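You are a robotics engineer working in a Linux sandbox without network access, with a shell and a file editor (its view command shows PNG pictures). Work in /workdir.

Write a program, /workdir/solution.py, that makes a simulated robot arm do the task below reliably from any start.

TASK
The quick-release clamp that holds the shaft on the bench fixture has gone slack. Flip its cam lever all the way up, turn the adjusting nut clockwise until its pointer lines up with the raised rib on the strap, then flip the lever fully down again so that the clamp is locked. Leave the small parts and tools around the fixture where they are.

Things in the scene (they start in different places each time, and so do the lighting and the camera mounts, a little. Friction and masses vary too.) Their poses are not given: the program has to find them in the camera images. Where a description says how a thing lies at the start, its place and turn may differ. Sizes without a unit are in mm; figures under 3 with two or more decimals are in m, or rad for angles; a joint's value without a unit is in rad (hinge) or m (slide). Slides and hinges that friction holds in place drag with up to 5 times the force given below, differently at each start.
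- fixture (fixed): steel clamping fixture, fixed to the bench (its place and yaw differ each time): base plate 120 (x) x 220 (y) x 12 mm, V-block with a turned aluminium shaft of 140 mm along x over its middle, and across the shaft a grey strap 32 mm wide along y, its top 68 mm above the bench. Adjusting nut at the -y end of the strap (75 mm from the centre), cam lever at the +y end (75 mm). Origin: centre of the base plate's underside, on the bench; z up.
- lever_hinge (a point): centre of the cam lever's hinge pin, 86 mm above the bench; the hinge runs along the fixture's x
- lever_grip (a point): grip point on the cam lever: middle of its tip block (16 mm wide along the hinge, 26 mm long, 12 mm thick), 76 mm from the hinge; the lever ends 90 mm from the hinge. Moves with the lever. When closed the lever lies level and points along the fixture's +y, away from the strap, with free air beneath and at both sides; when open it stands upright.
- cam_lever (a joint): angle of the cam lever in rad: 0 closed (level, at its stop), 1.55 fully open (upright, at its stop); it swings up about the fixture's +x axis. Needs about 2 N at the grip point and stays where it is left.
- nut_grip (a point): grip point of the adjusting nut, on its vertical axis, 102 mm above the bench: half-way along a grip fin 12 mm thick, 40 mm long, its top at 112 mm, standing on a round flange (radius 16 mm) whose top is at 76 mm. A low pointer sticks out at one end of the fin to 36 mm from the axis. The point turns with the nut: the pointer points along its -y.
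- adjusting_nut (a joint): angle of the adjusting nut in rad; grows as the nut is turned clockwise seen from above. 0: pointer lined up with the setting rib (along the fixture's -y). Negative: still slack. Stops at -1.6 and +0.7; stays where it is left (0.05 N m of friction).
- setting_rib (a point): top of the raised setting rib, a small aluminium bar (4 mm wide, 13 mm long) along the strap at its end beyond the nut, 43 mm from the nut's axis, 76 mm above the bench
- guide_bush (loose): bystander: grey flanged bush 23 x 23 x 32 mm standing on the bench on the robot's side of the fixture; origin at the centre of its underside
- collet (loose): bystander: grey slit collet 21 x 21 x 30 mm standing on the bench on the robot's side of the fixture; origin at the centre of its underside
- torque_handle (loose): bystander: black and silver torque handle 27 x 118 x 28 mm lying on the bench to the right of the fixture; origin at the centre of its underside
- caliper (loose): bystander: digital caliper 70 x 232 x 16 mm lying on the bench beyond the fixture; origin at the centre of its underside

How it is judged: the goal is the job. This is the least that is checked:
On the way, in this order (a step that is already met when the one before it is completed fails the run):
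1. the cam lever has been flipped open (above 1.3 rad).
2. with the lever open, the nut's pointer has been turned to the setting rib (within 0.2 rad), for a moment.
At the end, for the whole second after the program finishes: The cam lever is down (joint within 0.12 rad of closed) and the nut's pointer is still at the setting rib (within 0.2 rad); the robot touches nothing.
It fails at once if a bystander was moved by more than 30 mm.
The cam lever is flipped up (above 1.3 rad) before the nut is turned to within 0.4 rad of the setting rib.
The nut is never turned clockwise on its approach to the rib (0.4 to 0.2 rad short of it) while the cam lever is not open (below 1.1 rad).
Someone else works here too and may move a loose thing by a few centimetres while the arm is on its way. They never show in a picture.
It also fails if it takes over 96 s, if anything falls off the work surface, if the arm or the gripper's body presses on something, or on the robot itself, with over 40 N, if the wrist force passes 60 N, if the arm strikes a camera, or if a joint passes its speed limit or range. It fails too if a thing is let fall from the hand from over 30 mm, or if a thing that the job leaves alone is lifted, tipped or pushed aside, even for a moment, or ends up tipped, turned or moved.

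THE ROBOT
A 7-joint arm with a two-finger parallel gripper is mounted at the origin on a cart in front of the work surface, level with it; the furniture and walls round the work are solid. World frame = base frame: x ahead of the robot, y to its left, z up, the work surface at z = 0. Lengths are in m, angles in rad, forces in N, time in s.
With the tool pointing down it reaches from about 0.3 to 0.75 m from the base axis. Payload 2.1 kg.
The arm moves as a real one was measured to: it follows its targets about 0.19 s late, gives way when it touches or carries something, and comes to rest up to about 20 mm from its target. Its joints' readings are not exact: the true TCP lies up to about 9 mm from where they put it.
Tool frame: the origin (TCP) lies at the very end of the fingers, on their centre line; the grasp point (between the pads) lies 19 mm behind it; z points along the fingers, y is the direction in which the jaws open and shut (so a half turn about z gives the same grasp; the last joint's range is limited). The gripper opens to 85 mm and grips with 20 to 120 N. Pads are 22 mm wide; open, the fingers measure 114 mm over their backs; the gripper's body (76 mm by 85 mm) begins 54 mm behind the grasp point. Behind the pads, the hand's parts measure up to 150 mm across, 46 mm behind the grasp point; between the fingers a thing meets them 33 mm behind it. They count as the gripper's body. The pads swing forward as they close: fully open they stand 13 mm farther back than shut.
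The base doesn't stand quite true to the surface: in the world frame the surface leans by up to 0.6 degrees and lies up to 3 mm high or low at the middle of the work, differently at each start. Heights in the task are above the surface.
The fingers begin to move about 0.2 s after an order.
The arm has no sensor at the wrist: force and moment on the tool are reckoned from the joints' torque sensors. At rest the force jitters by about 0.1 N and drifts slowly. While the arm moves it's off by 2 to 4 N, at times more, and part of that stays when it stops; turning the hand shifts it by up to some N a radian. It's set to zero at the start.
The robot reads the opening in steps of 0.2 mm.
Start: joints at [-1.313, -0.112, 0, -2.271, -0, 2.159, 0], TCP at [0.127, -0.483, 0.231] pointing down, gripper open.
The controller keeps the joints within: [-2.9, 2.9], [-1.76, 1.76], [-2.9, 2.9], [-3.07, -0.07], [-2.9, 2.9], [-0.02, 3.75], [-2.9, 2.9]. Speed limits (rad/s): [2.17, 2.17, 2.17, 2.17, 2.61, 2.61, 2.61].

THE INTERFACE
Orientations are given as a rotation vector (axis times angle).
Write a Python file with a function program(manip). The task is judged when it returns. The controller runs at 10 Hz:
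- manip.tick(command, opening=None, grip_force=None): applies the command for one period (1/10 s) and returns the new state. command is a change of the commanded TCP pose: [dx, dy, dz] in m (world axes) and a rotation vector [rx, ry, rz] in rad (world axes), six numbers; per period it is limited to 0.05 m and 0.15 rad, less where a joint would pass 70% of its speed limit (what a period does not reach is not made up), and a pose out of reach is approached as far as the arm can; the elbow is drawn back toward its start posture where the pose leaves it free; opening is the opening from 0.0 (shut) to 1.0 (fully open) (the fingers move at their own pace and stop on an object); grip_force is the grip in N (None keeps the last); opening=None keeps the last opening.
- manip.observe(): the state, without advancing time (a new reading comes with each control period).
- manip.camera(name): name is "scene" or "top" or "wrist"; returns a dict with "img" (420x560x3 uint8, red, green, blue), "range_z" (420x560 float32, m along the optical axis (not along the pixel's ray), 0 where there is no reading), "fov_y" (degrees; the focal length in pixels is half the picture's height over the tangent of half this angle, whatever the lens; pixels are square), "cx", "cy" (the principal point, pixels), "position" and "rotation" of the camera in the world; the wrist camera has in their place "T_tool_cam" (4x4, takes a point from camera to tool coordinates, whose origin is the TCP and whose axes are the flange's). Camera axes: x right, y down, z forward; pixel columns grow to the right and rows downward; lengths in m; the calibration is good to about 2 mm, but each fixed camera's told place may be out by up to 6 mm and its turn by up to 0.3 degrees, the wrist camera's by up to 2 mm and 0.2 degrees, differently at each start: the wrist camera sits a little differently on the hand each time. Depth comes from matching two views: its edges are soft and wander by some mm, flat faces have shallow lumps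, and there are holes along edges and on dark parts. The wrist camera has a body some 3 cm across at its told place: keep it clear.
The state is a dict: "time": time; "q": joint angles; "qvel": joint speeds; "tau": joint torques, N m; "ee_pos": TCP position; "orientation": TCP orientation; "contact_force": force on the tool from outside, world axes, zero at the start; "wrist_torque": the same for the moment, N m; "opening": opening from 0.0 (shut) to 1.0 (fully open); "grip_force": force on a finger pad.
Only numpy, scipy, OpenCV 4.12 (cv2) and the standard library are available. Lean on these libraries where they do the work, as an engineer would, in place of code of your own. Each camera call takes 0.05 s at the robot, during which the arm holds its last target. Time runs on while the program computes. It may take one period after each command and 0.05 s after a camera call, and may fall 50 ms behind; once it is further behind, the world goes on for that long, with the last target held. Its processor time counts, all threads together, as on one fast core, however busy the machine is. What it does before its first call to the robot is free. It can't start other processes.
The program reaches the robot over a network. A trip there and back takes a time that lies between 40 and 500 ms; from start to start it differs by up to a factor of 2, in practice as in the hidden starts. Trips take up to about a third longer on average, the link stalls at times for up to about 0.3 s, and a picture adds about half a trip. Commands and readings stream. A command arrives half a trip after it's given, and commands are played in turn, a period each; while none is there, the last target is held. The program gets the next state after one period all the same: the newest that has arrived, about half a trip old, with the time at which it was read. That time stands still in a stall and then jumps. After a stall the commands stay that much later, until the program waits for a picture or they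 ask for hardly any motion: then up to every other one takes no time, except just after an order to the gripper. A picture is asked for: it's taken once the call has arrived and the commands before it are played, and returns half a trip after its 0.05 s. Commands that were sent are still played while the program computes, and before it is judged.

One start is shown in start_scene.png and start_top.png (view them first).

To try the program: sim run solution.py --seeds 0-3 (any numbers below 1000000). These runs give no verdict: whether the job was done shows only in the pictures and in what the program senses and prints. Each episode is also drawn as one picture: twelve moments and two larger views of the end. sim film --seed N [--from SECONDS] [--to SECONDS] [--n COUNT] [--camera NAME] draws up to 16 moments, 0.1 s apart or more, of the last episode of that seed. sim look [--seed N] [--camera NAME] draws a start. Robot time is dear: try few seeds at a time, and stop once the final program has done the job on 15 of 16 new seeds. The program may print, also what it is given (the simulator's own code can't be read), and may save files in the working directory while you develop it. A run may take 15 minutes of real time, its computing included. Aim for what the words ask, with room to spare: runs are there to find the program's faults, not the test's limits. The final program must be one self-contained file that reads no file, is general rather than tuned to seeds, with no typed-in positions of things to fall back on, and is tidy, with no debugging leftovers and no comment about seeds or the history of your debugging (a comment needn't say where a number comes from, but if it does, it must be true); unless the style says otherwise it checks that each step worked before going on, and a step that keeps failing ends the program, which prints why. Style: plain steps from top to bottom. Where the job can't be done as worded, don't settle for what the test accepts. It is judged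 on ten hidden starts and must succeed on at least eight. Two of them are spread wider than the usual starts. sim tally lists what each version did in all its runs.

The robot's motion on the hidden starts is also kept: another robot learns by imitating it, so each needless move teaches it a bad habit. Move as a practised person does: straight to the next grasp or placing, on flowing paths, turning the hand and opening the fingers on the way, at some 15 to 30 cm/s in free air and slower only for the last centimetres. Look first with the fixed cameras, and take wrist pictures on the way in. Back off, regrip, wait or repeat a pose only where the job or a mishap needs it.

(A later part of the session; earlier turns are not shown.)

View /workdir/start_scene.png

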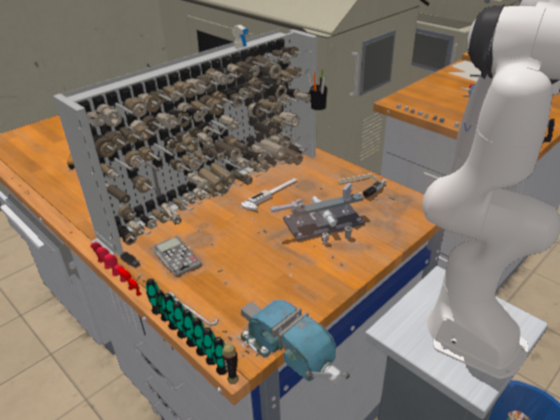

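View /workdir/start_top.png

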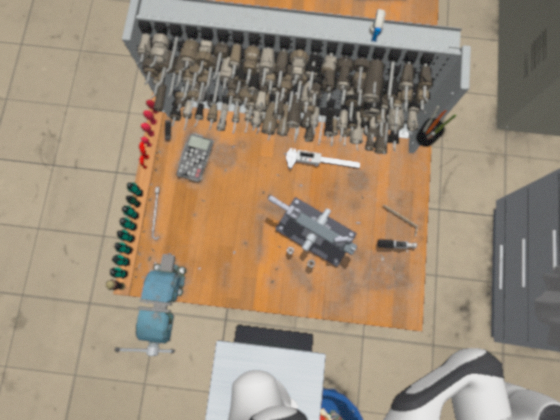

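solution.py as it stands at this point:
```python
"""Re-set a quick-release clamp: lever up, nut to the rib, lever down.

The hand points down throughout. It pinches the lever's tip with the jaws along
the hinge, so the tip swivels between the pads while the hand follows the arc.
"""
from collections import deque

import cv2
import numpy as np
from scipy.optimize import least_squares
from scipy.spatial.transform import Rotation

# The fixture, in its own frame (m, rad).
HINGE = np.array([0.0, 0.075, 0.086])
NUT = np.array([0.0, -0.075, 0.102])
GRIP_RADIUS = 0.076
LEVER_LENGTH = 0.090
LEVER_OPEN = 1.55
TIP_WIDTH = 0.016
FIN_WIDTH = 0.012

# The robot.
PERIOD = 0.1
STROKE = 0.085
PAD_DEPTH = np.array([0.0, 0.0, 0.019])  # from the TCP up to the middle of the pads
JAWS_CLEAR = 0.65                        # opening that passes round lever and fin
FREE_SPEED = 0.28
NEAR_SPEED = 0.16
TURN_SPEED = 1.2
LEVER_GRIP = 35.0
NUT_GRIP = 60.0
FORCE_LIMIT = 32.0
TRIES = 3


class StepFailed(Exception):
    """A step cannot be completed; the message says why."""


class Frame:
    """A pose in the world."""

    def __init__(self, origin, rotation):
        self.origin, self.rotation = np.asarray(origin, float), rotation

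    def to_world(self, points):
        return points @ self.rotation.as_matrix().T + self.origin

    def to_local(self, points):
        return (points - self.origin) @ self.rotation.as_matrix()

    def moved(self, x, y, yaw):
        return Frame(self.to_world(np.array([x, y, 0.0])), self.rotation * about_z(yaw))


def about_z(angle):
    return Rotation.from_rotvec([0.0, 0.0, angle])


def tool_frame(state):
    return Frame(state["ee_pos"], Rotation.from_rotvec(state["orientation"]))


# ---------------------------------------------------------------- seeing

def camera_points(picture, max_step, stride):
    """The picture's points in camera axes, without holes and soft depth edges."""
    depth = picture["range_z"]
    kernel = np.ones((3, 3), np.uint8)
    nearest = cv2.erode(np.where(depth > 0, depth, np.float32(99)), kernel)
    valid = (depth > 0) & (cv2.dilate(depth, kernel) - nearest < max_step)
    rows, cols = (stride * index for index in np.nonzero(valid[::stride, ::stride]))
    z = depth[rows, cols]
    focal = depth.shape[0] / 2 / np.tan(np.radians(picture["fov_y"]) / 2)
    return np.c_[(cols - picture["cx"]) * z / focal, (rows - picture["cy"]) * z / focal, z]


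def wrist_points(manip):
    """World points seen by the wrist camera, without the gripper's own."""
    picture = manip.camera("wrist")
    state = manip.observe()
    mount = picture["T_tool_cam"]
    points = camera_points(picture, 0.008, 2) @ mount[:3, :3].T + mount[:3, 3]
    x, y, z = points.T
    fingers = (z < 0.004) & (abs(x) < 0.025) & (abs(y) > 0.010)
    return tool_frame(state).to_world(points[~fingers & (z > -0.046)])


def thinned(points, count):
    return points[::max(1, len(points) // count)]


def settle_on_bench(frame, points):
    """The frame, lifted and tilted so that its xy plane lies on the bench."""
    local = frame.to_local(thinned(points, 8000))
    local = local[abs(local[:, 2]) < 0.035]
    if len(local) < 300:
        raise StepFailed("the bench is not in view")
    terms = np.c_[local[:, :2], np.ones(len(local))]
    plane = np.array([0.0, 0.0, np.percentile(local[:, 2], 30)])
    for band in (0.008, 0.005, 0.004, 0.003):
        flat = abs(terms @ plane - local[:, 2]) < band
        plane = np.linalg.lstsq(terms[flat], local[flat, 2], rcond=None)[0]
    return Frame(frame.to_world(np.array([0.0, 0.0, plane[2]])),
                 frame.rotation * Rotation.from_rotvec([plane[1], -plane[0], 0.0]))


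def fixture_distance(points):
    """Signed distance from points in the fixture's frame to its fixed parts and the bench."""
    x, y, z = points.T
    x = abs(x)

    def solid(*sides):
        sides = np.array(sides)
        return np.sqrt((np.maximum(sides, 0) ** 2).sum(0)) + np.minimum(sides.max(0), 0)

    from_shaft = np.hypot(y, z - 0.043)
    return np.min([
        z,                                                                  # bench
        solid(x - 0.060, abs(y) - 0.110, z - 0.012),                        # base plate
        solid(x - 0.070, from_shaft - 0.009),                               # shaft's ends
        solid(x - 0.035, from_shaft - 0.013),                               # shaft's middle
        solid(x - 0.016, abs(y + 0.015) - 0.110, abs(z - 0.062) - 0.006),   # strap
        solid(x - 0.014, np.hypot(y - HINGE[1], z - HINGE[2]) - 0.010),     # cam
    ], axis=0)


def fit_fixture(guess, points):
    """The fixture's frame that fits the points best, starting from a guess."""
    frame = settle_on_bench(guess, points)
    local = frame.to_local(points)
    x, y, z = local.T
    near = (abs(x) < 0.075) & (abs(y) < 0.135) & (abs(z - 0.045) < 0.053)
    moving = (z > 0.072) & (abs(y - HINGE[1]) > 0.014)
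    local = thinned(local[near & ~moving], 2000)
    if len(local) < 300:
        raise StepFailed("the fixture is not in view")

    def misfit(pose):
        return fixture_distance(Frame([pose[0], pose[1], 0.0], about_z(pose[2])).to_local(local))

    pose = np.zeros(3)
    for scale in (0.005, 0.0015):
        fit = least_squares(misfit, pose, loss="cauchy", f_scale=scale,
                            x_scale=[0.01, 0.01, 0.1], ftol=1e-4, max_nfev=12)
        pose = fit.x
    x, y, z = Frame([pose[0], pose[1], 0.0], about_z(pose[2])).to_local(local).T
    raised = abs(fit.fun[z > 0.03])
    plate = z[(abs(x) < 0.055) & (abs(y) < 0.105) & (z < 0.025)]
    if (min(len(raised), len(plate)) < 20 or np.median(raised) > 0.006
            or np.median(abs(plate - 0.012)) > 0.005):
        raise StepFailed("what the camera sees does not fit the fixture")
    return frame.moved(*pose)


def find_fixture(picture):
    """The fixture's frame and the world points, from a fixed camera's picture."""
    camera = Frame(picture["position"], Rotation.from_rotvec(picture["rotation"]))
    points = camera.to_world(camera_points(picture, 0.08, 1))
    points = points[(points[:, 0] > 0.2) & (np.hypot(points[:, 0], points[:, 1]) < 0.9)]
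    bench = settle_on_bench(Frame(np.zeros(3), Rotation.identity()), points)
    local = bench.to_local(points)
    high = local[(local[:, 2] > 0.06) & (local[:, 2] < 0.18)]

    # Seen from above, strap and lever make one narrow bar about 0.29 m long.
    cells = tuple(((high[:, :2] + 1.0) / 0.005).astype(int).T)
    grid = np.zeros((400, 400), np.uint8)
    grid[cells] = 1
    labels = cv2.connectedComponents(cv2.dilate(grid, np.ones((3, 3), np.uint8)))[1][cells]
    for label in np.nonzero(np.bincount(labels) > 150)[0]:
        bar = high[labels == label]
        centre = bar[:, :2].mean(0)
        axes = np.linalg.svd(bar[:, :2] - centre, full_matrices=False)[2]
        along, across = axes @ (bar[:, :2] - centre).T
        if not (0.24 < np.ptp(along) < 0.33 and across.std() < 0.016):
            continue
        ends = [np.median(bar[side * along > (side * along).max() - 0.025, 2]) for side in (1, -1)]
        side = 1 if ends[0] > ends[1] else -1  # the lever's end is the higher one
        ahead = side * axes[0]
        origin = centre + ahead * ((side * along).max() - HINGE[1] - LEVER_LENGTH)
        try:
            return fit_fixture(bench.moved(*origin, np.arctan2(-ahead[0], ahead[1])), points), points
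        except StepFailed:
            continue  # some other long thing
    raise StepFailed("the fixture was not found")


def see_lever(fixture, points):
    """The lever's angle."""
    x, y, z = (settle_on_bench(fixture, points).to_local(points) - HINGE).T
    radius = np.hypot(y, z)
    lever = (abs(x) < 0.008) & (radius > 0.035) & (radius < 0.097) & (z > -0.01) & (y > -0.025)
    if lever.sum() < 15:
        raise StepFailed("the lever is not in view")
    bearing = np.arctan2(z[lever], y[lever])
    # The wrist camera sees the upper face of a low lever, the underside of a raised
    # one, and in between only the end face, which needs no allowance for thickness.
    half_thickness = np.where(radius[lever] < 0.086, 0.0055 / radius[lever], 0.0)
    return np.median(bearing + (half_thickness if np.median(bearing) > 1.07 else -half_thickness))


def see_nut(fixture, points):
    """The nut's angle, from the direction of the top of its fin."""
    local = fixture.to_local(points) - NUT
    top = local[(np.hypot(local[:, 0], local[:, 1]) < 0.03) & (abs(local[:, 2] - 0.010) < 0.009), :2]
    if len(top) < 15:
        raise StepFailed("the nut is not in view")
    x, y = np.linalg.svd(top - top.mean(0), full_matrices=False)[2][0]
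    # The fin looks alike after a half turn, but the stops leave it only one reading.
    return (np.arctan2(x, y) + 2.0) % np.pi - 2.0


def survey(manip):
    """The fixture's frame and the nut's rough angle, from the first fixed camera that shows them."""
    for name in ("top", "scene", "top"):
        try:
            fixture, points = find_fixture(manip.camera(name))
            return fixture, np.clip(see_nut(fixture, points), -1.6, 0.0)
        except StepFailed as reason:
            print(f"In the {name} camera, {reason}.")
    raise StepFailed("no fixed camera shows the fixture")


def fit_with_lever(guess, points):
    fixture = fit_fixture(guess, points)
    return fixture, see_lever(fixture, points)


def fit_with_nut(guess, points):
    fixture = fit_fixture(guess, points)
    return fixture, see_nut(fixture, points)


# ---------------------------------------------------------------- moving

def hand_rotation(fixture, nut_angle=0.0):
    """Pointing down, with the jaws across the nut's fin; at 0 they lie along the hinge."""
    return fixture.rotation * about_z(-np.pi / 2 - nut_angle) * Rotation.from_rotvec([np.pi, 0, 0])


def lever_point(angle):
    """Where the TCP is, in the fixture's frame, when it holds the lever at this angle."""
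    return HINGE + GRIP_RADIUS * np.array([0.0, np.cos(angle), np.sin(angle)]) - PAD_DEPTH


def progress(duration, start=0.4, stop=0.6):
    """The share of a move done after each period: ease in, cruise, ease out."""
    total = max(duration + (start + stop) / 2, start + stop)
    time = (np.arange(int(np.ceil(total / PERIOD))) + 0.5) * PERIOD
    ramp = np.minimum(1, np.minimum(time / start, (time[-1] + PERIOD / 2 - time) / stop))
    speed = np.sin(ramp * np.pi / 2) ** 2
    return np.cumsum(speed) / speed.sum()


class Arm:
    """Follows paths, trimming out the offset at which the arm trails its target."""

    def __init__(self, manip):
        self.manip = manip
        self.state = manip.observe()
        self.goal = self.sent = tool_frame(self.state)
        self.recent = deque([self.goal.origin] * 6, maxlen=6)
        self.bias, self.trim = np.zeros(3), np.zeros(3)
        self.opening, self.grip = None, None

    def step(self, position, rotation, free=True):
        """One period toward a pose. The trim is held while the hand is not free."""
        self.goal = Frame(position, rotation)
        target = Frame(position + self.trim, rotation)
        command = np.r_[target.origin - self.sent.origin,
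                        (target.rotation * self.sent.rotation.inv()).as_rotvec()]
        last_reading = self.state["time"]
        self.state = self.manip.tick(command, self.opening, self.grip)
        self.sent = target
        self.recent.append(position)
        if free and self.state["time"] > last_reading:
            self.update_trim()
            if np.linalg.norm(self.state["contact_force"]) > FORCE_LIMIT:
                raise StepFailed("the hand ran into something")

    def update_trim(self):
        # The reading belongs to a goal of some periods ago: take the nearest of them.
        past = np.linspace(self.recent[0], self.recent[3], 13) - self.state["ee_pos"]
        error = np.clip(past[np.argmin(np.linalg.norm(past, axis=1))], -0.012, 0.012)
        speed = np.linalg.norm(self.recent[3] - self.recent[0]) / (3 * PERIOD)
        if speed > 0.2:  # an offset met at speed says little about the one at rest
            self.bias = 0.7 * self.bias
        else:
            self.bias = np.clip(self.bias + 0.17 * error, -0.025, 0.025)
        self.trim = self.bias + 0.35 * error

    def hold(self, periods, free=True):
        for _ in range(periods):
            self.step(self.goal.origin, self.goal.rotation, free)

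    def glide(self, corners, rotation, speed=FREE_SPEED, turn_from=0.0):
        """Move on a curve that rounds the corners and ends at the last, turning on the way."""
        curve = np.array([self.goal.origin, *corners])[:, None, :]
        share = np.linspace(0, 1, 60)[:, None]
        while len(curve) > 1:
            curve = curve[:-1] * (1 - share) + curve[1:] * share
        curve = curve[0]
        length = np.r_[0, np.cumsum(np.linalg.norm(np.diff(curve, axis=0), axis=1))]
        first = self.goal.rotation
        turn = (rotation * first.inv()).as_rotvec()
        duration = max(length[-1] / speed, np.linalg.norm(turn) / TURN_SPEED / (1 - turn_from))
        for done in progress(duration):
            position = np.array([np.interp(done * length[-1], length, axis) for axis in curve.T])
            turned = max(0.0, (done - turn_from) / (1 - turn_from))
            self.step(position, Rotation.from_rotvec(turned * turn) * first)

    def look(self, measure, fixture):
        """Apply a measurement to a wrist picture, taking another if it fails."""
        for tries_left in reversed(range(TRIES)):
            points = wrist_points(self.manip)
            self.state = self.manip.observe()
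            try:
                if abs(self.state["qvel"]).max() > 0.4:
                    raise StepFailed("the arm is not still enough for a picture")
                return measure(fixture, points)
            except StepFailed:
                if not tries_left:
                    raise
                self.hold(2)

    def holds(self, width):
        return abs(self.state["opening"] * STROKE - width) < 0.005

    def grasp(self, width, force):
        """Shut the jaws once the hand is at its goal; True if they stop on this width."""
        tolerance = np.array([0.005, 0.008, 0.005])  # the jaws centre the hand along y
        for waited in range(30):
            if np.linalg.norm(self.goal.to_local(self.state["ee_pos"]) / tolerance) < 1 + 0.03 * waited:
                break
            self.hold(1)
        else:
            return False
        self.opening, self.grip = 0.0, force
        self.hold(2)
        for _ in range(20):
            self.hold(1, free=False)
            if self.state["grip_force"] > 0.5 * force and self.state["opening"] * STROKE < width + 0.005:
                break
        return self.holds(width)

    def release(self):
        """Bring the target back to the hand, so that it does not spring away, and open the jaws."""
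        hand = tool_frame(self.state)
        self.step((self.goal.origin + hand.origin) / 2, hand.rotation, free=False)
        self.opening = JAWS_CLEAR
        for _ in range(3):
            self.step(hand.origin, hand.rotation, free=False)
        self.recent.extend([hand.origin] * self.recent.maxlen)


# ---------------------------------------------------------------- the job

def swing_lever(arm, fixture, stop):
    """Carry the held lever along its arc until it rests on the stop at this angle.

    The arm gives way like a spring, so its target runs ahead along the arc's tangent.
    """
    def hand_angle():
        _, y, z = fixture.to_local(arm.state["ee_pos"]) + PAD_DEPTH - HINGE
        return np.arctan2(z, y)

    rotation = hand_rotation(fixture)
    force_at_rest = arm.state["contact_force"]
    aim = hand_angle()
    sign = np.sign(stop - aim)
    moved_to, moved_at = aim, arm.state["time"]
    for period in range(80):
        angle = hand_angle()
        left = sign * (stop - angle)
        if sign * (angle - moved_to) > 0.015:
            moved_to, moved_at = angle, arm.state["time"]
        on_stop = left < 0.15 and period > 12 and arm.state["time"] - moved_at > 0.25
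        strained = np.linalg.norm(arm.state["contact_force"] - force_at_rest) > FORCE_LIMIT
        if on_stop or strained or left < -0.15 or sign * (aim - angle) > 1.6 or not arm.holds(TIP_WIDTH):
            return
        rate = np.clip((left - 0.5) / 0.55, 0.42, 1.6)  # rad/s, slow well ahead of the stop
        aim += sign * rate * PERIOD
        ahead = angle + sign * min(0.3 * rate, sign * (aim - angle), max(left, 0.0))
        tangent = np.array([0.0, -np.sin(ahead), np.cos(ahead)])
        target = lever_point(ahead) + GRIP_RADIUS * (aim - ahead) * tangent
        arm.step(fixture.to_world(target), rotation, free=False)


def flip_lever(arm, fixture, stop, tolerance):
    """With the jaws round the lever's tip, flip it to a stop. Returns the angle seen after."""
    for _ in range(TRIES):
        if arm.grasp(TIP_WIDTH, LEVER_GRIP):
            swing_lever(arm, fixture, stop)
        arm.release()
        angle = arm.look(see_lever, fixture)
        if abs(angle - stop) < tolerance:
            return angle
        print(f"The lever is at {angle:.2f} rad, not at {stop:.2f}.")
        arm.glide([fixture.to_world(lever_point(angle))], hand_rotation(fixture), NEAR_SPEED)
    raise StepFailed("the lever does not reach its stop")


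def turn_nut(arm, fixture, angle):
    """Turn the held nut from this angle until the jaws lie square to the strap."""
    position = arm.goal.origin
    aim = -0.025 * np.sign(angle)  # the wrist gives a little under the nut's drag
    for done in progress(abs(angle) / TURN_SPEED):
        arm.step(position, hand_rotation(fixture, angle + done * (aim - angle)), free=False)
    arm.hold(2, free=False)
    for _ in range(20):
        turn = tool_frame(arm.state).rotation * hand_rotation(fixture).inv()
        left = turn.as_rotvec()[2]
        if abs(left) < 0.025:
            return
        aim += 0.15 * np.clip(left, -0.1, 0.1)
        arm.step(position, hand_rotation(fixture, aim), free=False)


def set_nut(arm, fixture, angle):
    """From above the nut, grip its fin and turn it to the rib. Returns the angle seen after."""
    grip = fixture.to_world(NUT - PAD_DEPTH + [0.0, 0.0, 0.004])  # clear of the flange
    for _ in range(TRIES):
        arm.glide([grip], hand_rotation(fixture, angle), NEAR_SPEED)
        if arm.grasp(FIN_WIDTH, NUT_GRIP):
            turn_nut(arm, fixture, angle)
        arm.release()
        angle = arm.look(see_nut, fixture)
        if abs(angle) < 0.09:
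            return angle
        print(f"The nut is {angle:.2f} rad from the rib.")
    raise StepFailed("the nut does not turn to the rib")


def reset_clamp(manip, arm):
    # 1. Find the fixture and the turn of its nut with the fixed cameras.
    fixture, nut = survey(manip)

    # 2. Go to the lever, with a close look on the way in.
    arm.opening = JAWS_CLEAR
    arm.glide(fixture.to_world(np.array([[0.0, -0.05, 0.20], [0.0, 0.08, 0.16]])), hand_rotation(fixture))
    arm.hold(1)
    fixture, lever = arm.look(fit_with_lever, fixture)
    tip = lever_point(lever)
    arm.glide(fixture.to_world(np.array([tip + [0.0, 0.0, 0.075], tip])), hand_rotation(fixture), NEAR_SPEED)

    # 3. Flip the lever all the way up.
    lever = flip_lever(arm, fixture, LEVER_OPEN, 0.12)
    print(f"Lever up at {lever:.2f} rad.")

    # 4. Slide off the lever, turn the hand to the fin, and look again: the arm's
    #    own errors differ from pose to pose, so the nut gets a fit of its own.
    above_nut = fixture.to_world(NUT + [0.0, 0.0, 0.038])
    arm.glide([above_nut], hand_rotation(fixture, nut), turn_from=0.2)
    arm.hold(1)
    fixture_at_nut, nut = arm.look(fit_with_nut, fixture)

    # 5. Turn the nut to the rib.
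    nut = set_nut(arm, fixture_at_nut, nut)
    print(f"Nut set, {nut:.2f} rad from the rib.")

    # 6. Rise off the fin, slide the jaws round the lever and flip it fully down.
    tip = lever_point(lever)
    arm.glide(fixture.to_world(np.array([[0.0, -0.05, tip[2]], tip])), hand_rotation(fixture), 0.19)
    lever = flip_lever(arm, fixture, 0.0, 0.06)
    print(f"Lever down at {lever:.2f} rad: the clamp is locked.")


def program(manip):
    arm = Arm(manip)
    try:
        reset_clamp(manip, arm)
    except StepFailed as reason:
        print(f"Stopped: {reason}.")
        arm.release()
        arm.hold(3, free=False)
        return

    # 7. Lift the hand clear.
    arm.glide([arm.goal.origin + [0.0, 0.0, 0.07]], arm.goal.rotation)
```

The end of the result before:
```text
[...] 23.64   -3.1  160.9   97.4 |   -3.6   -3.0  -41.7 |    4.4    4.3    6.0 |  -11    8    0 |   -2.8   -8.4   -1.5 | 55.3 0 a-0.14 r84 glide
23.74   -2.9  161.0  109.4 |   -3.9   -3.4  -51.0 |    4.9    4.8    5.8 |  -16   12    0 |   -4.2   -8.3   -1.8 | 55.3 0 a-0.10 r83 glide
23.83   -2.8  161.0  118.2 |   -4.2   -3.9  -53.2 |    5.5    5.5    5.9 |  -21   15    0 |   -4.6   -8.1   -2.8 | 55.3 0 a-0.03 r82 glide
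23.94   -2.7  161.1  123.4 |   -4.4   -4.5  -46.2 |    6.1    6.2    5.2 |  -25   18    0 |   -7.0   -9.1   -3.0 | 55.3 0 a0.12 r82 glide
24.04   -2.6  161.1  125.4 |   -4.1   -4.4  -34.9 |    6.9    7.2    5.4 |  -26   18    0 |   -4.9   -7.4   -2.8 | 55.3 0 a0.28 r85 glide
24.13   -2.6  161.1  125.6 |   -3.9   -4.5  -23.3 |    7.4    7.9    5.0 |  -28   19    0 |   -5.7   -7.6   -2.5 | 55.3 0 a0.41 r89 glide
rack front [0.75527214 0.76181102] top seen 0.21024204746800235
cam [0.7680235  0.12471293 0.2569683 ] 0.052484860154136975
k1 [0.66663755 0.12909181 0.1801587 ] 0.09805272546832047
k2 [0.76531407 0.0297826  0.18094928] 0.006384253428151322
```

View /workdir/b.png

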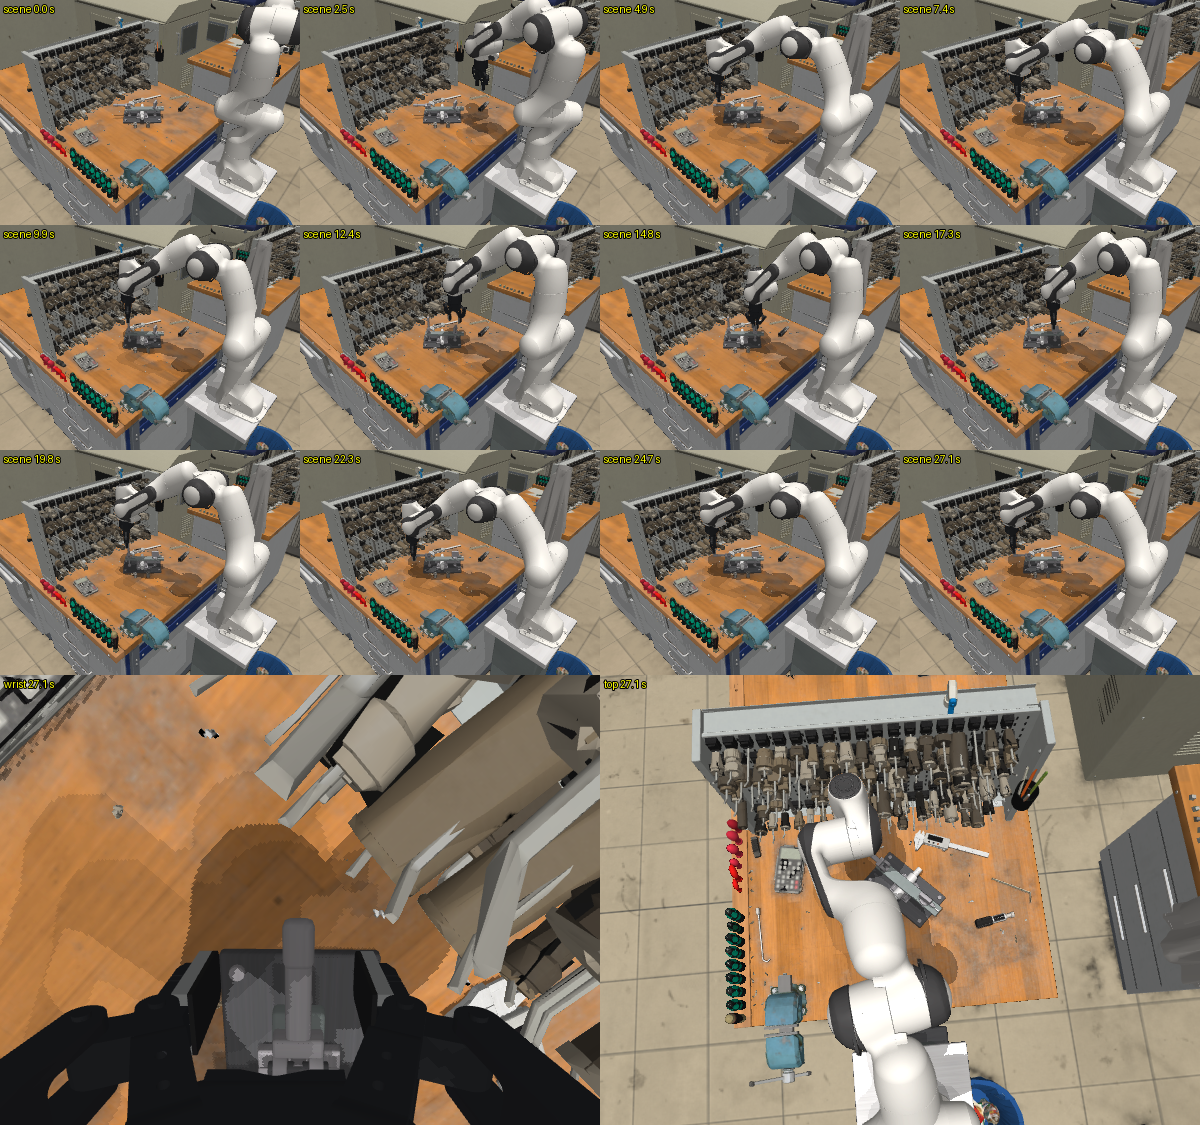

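```bash
cd /workdir; python3 - <<'E'
s=open('solution.py').read()
def rep(a,b):
    global s
    assert s.count(a)==1,a
    s=s.replace(a,b)
rep('''The hand points down throughout. It pinches the lever's tip with the jaws along
the hinge, so the tip swivels between the pads while the hand follows the arc.
''','''The hand pinches the lever's tip with the jaws along the hinge, so the tip swivels
between the pads while the hand follows the arc. The hand points straight down, or
leans back over the strap where something tall stands close beyond the lever.
''')
rep("from collections import deque\n","from collections import deque\nfrom functools import partial\n")
rep('''PAD_DEPTH = np.array([0.0, 0.0, 0.019])  # from the TCP up to the middle of the pads
JAWS_CLEAR = 0.65                        # opening that passes round lever and fin
''','''PAD_DEPTH = 0.019     # from the TCP back to the middle of the pads
CAMERA_REACH = 0.067  # from the hand's axis out to the wrist camera
MAX_LEAN = 0.55
JAWS_CLEAR = 0.65     # opening that passes round lever and fin
''')
rep('''def see_lever(fixture, points):
    """The lever's angle."""''','''def see_lever(fixture, points, lean=0.0):
    """The lever's angle, seen from a hand that leans back by this much."""''')
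rep("    return np.median(bearing + (half_thickness if np.median(bearing) > 1.07 else -half_thickness))",
"    raised = np.median(bearing) > 1.07 + lean\n    return np.median(bearing + (half_thickness if raised else -half_thickness))")
rep('''def survey(manip):
    """The fixture's frame and the nut's rough angle, from the first fixed camera that shows them."""
''','''def lean_needed(fixture, points):
    """How far the hand must lean back at the shut lever to keep clear of tall things."""
    x, y, z = fixture.to_local(points).T
    beyond = (z > 0.13) & (y > HINGE[1] + GRIP_RADIUS)
    room = np.hypot(x, y - HINGE[1] - GRIP_RADIUS - CAMERA_REACH)[beyond]
    if len(room) < 10:
        return 0.0
    return np.interp(np.sort(room)[9], [0.03, 0.09], [MAX_LEAN, 0.0])


def survey(manip):
    """The fixture's frame, the nut's rough angle and the hand's lean, from a fixed camera."""
''')
rep("-1.6, 0.0)\n","-1.6, 0.0), lean_needed(fixture, points)\n")
a=s.index("def hand_rotation");b=s.index("def progress")
s=s[:a]+'''def hand_rotation(fixture, nut_angle=0.0, lean=0.0):
    """Pointing down, with the jaws across the nut's fin; at 0 they lie along the hinge."""
    return fixture.rotation * Rotation.from_euler("xzx", [np.pi, -np.pi / 2 - nut_angle, lean])


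def up_the_hand(lean):
    """The direction from the fingertips to the wrist, in the fixture's frame."""
    return np.array([0.0, -np.sin(lean), np.cos(lean)])


def lever_point(angle, lean):
    """Where the TCP is, in the fixture's frame, when it holds the lever at this angle."""
    tip = HINGE + GRIP_RADIUS * np.array([0.0, np.cos(angle), np.sin(angle)])
    return tip - PAD_DEPTH * up_the_hand(lean)


'''+s[b:]
rep("def swing_lever(arm, fixture, stop)","def swing_lever(arm, fixture, lean, stop)")
rep("+ PAD_DEPTH - HINGE","+ PAD_DEPTH * up_the_hand(lean) - HINGE")
rep("    rotation = hand_rotation(fixture)\n","    rotation = hand_rotation(fixture, lean=lean)\n")
rep("lever_point(ahead)","lever_point(ahead, lean)")
rep("def flip_lever(arm, fixture, stop","def flip_lever(arm, fixture, lean, stop")
rep("swing_lever(arm, fixture, stop)","swing_lever(arm, fixture, lean, stop)")
rep("arm.look(see_lever, fixture)","arm.look(partial(see_lever, lean=lean), fixture)")
rep("lever_point(angle))], hand_rotation(fixture), NEAR","lever_point(angle, lean))], hand_rotation(fixture, lean=lean), NEAR")
rep("NUT - PAD_DEPTH + [0.0, 0.0, 0.004])","NUT + [0.0, 0.0, 0.004 - PAD_DEPTH])")
rep("fixture, nut = survey","fixture, nut, lean = survey")
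rep('''    tip = lever_point(lever)
    arm.glide(fixture.to_world(np.array([tip + [0.0, 0.0, 0.075], tip])), hand_rotation(fixture), NEAR_SPEED)
''','''    at_lever = hand_rotation(fixture, lean=lean)
    tip = lever_point(lever, lean)
    arm.glide(fixture.to_world(np.array([tip + 0.075 * up_the_hand(lean), tip])), at_lever, NEAR_SPEED)
''')
rep("fixture, LEVER_OPEN, 0.12","fixture, lean, LEVER_OPEN, 0.12")
rep("tip = lever_point(lever)\n","tip = lever_point(lever, lean)\n")
rep("tip])), hand_rotation(fixture), 0.19)","tip])), at_lever, 0.19)")
rep("fixture, 0.0, 0.06","fixture, lean, 0.0, 0.06")
rep('''the clamp is locked.")
''','''the clamp is locked.")

    # 7. Lift the hand off the lever and draw it back toward the robot.
    lifted = arm.goal.origin + 0.085 * fixture.rotation.apply(up_the_hand(lean))
    inward = -lifted * [1.0, 1.0, 0.0] / np.hypot(lifted[0], lifted[1])
    arm.glide([lifted, lifted + 0.05 * inward], at_lever)
''')
s=s[:s.index("        return\n\n    # 7. Lift the hand clear")]
open('solution.py','w').write(s)
E
cat solution.py - > scan.py <<'E'

def program(manip):
    f,n,l=survey(manip);print('R %.3f %.3f yaw %.2f nut %.2f lean %.2f tip %.3f %.3f nutx %.3f'%(*f.origin[:2],f.rotation.as_euler('xyz')[2],n,l,*f.to_world(lever_point(0,0))[:2],f.to_world(NUT)[0]))
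E
sim run scan.py --seeds 3000-3039 | grep -E '^seed.*(ran|fail|rror)|R |camera|Error' | paste - - | cut -c1-150
```

```text
seed 3000: ran (1.64 s, 0.06 s of it while the program computed)	    R 0.638 -0.133 yaw -0.14 nut -1.03 lean 0.00 tip 0.658 0.017 nutx 0.627
seed 3001: ran (1.54 s)	    R 0.485 0.091 yaw 0.27 nut -0.85 lean 0.00 tip 0.446 0.236 nutx 0.505
seed 3002: ran (1.63 s, 0.05 s of it while the program computed)	    R 0.526 0.106 yaw -0.03 nut -1.04 lean 0.00 tip 0.530 0.256 nutx 0.524
seed 3003: ran (1.57 s)	    R 0.629 0.082 yaw 0.11 nut -0.67 lean 0.00 tip 0.613 0.233 nutx 0.637
seed 3004: ran (1.48 s)	    R 0.487 0.022 yaw 0.31 nut -1.06 lean 0.00 tip 0.440 0.166 nutx 0.509
seed 3005: ran (1.62 s, 0.06 s of it while the program computed)	    R 0.644 -0.024 yaw 0.10 nut -1.06 lean 0.00 tip 0.629 0.126 nutx 0.652
seed 3006: ran (1.61 s, 0.06 s of it while the program computed)	    R 0.633 0.027 yaw 0.23 nut -0.70 lean 0.00 tip 0.599 0.174 nutx 0.650
seed 3007: ran (1.62 s)	    R 0.434 -0.071 yaw -0.27 nut -0.53 lean 0.00 tip 0.474 0.075 nutx 0.413
seed 3008: ran (1.55 s, 0.05 s of it while the program computed)	    R 0.578 -0.013 yaw 0.34 nut -0.96 lean 0.00 tip 0.528 0.130 nutx 0.603
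seed 3009: ran (1.64 s, 0.05 s of it while the program computed)	    R 0.544 0.001 yaw 0.12 nut -0.74 lean 0.00 tip 0.525 0.151 nutx 0.553
seed 3010: ran (1.52 s)	    R 0.545 -0.032 yaw -0.11 nut -0.70 lean 0.00 tip 0.562 0.118 nutx 0.537
seed 3011: ran (1.47 s)	    R 0.541 -0.074 yaw -0.23 nut -1.05 lean 0.00 tip 0.576 0.073 nutx 0.524
seed 3012: ran (1.57 s)	    R 0.418 -0.135 yaw -0.51 nut -0.62 lean 0.00 tip 0.493 -0.003 nutx 0.382
seed 3013: ran (1.57 s, 0.06 s of it while the program computed)	    R 0.542 -0.098 yaw -0.30 nut -0.80 lean 0.00 tip 0.587 0.047 nutx 0.521
seed 3014: ran (1.57 s, 0.05 s of it while the program computed)	    R 0.507 -0.132 yaw 0.53 nut -0.50 lean 0.00 tip 0.431 -0.002 nutx 0.546
seed 3015: ran (1.57 s)	    R 0.521 0.006 yaw -0.27 nut -1.09 lean 0.00 tip 0.561 0.151 nutx 0.501
seed 3016: ran (1.56 s)	    R 0.470 -0.113 yaw 0.28 nut -0.68 lean 0.00 tip 0.429 0.033 nutx 0.491
seed 3017: ran (1.48 s)	    R 0.437 0.010 yaw -0.03 nut -1.18 lean 0.00 tip 0.442 0.161 nutx 0.435
seed 3018: ran (1.48 s)	    R 0.493 -0.042 yaw -0.16 nut -0.89 lean 0.00 tip 0.517 0.107 nutx 0.481
seed 3019: ran (1.55 s)	    R 0.617 -0.033 yaw -0.05 nut -0.79 lean 0.00 tip 0.624 0.118 nutx 0.614
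seed 3020: ran (1.56 s)	    R 0.573 0.014 yaw 0.01 nut -1.20 lean 0.00 tip 0.572 0.165 nutx 0.574
seed 3021: ran (1.52 s)	    R 0.557 0.009 yaw 0.11 nut -1.02 lean 0.00 tip 0.540 0.158 nutx 0.565
seed 3022: ran (1.58 s)	    R 0.516 0.054 yaw -0.05 nut -1.22 lean 0.00 tip 0.523 0.204 nutx 0.512
seed 3023: ran (1.56 s)	    R 0.633 -0.097 yaw -0.04 nut -0.49 lean 0.00 tip 0.639 0.054 nutx 0.630
seed 3024: ran (1.56 s)	    R 0.488 -0.055 yaw -0.28 nut -0.46 lean 0.00 tip 0.529 0.091 nutx 0.467
seed 3025: ran (1.5 s)	    R 0.480 -0.102 yaw -0.61 nut -0.65 lean 0.00 tip 0.566 0.023 nutx 0.437
seed 3026: ran (1.57 s)	    R 0.555 -0.046 yaw 0.25 nut -1.12 lean 0.00 tip 0.517 0.099 nutx 0.573
seed 3027: ran (1.47 s)	    R 0.482 0.027 yaw 0.08 nut -1.36 lean 0.00 tip 0.470 0.177 nutx 0.489
seed 3028: ran (1.53 s)	    R 0.559 -0.201 yaw -0.69 nut -0.72 lean 0.22 tip 0.654 -0.084 nutx 0.511
seed 3029: ran (1.57 s)	    R 0.596 -0.080 yaw 0.34 nut -0.73 lean 0.00 tip 0.545 0.062 nutx 0.621
seed 3030: ran (1.55 s)	    R 0.522 -0.084 yaw -0.19 nut -0.60 lean 0.00 tip 0.550 0.065 nutx 0.508
seed 3031: ran (1.52 s)	    R 0.627 -0.106 yaw -0.20 nut -0.93 lean 0.00 tip 0.657 0.042 nutx 0.613
seed 3032: ran (1.52 s)	    R 0.477 0.048 yaw 0.31 nut -0.75 lean 0.00 tip 0.431 0.193 nutx 0.500
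seed 3033: ran (1.52 s)	    R 0.479 0.006 yaw -0.08 nut -0.71 lean 0.00 tip 0.490 0.156 nutx 0.473
seed 3034: ran (1.53 s)	    R 0.501 -0.036 yaw 0.42 nut -0.61 lean 0.00 tip 0.439 0.102 nutx 0.532
seed 3035: ran (1.55 s)	    R 0.452 0.098 yaw 0.39 nut -0.80 lean 0.00 tip 0.395 0.238 nutx 0.481
seed 3036: ran (1.57 s)	    R 0.563 0.096 yaw 0.34 nut -1.06 lean 0.00 tip 0.513 0.239 nutx 0.589
seed 3037: ran (1.49 s)	    R 0.621 -0.086 yaw -0.20 nut -1.28 lean 0.00 tip 0.651 0.063 nutx 0.606
seed 3038: ran (1.56 s)	    R 0.520 0.042 yaw 0.05 nut -1.26 lean 0.00 tip 0.512 0.193 nutx 0.523
seed 3039: ran (1.47 s)	    R 0.604 0.010 yaw -0.70 nut -0.88 lean 0.39 tip 0.702 0.125 nutx 0.555
```

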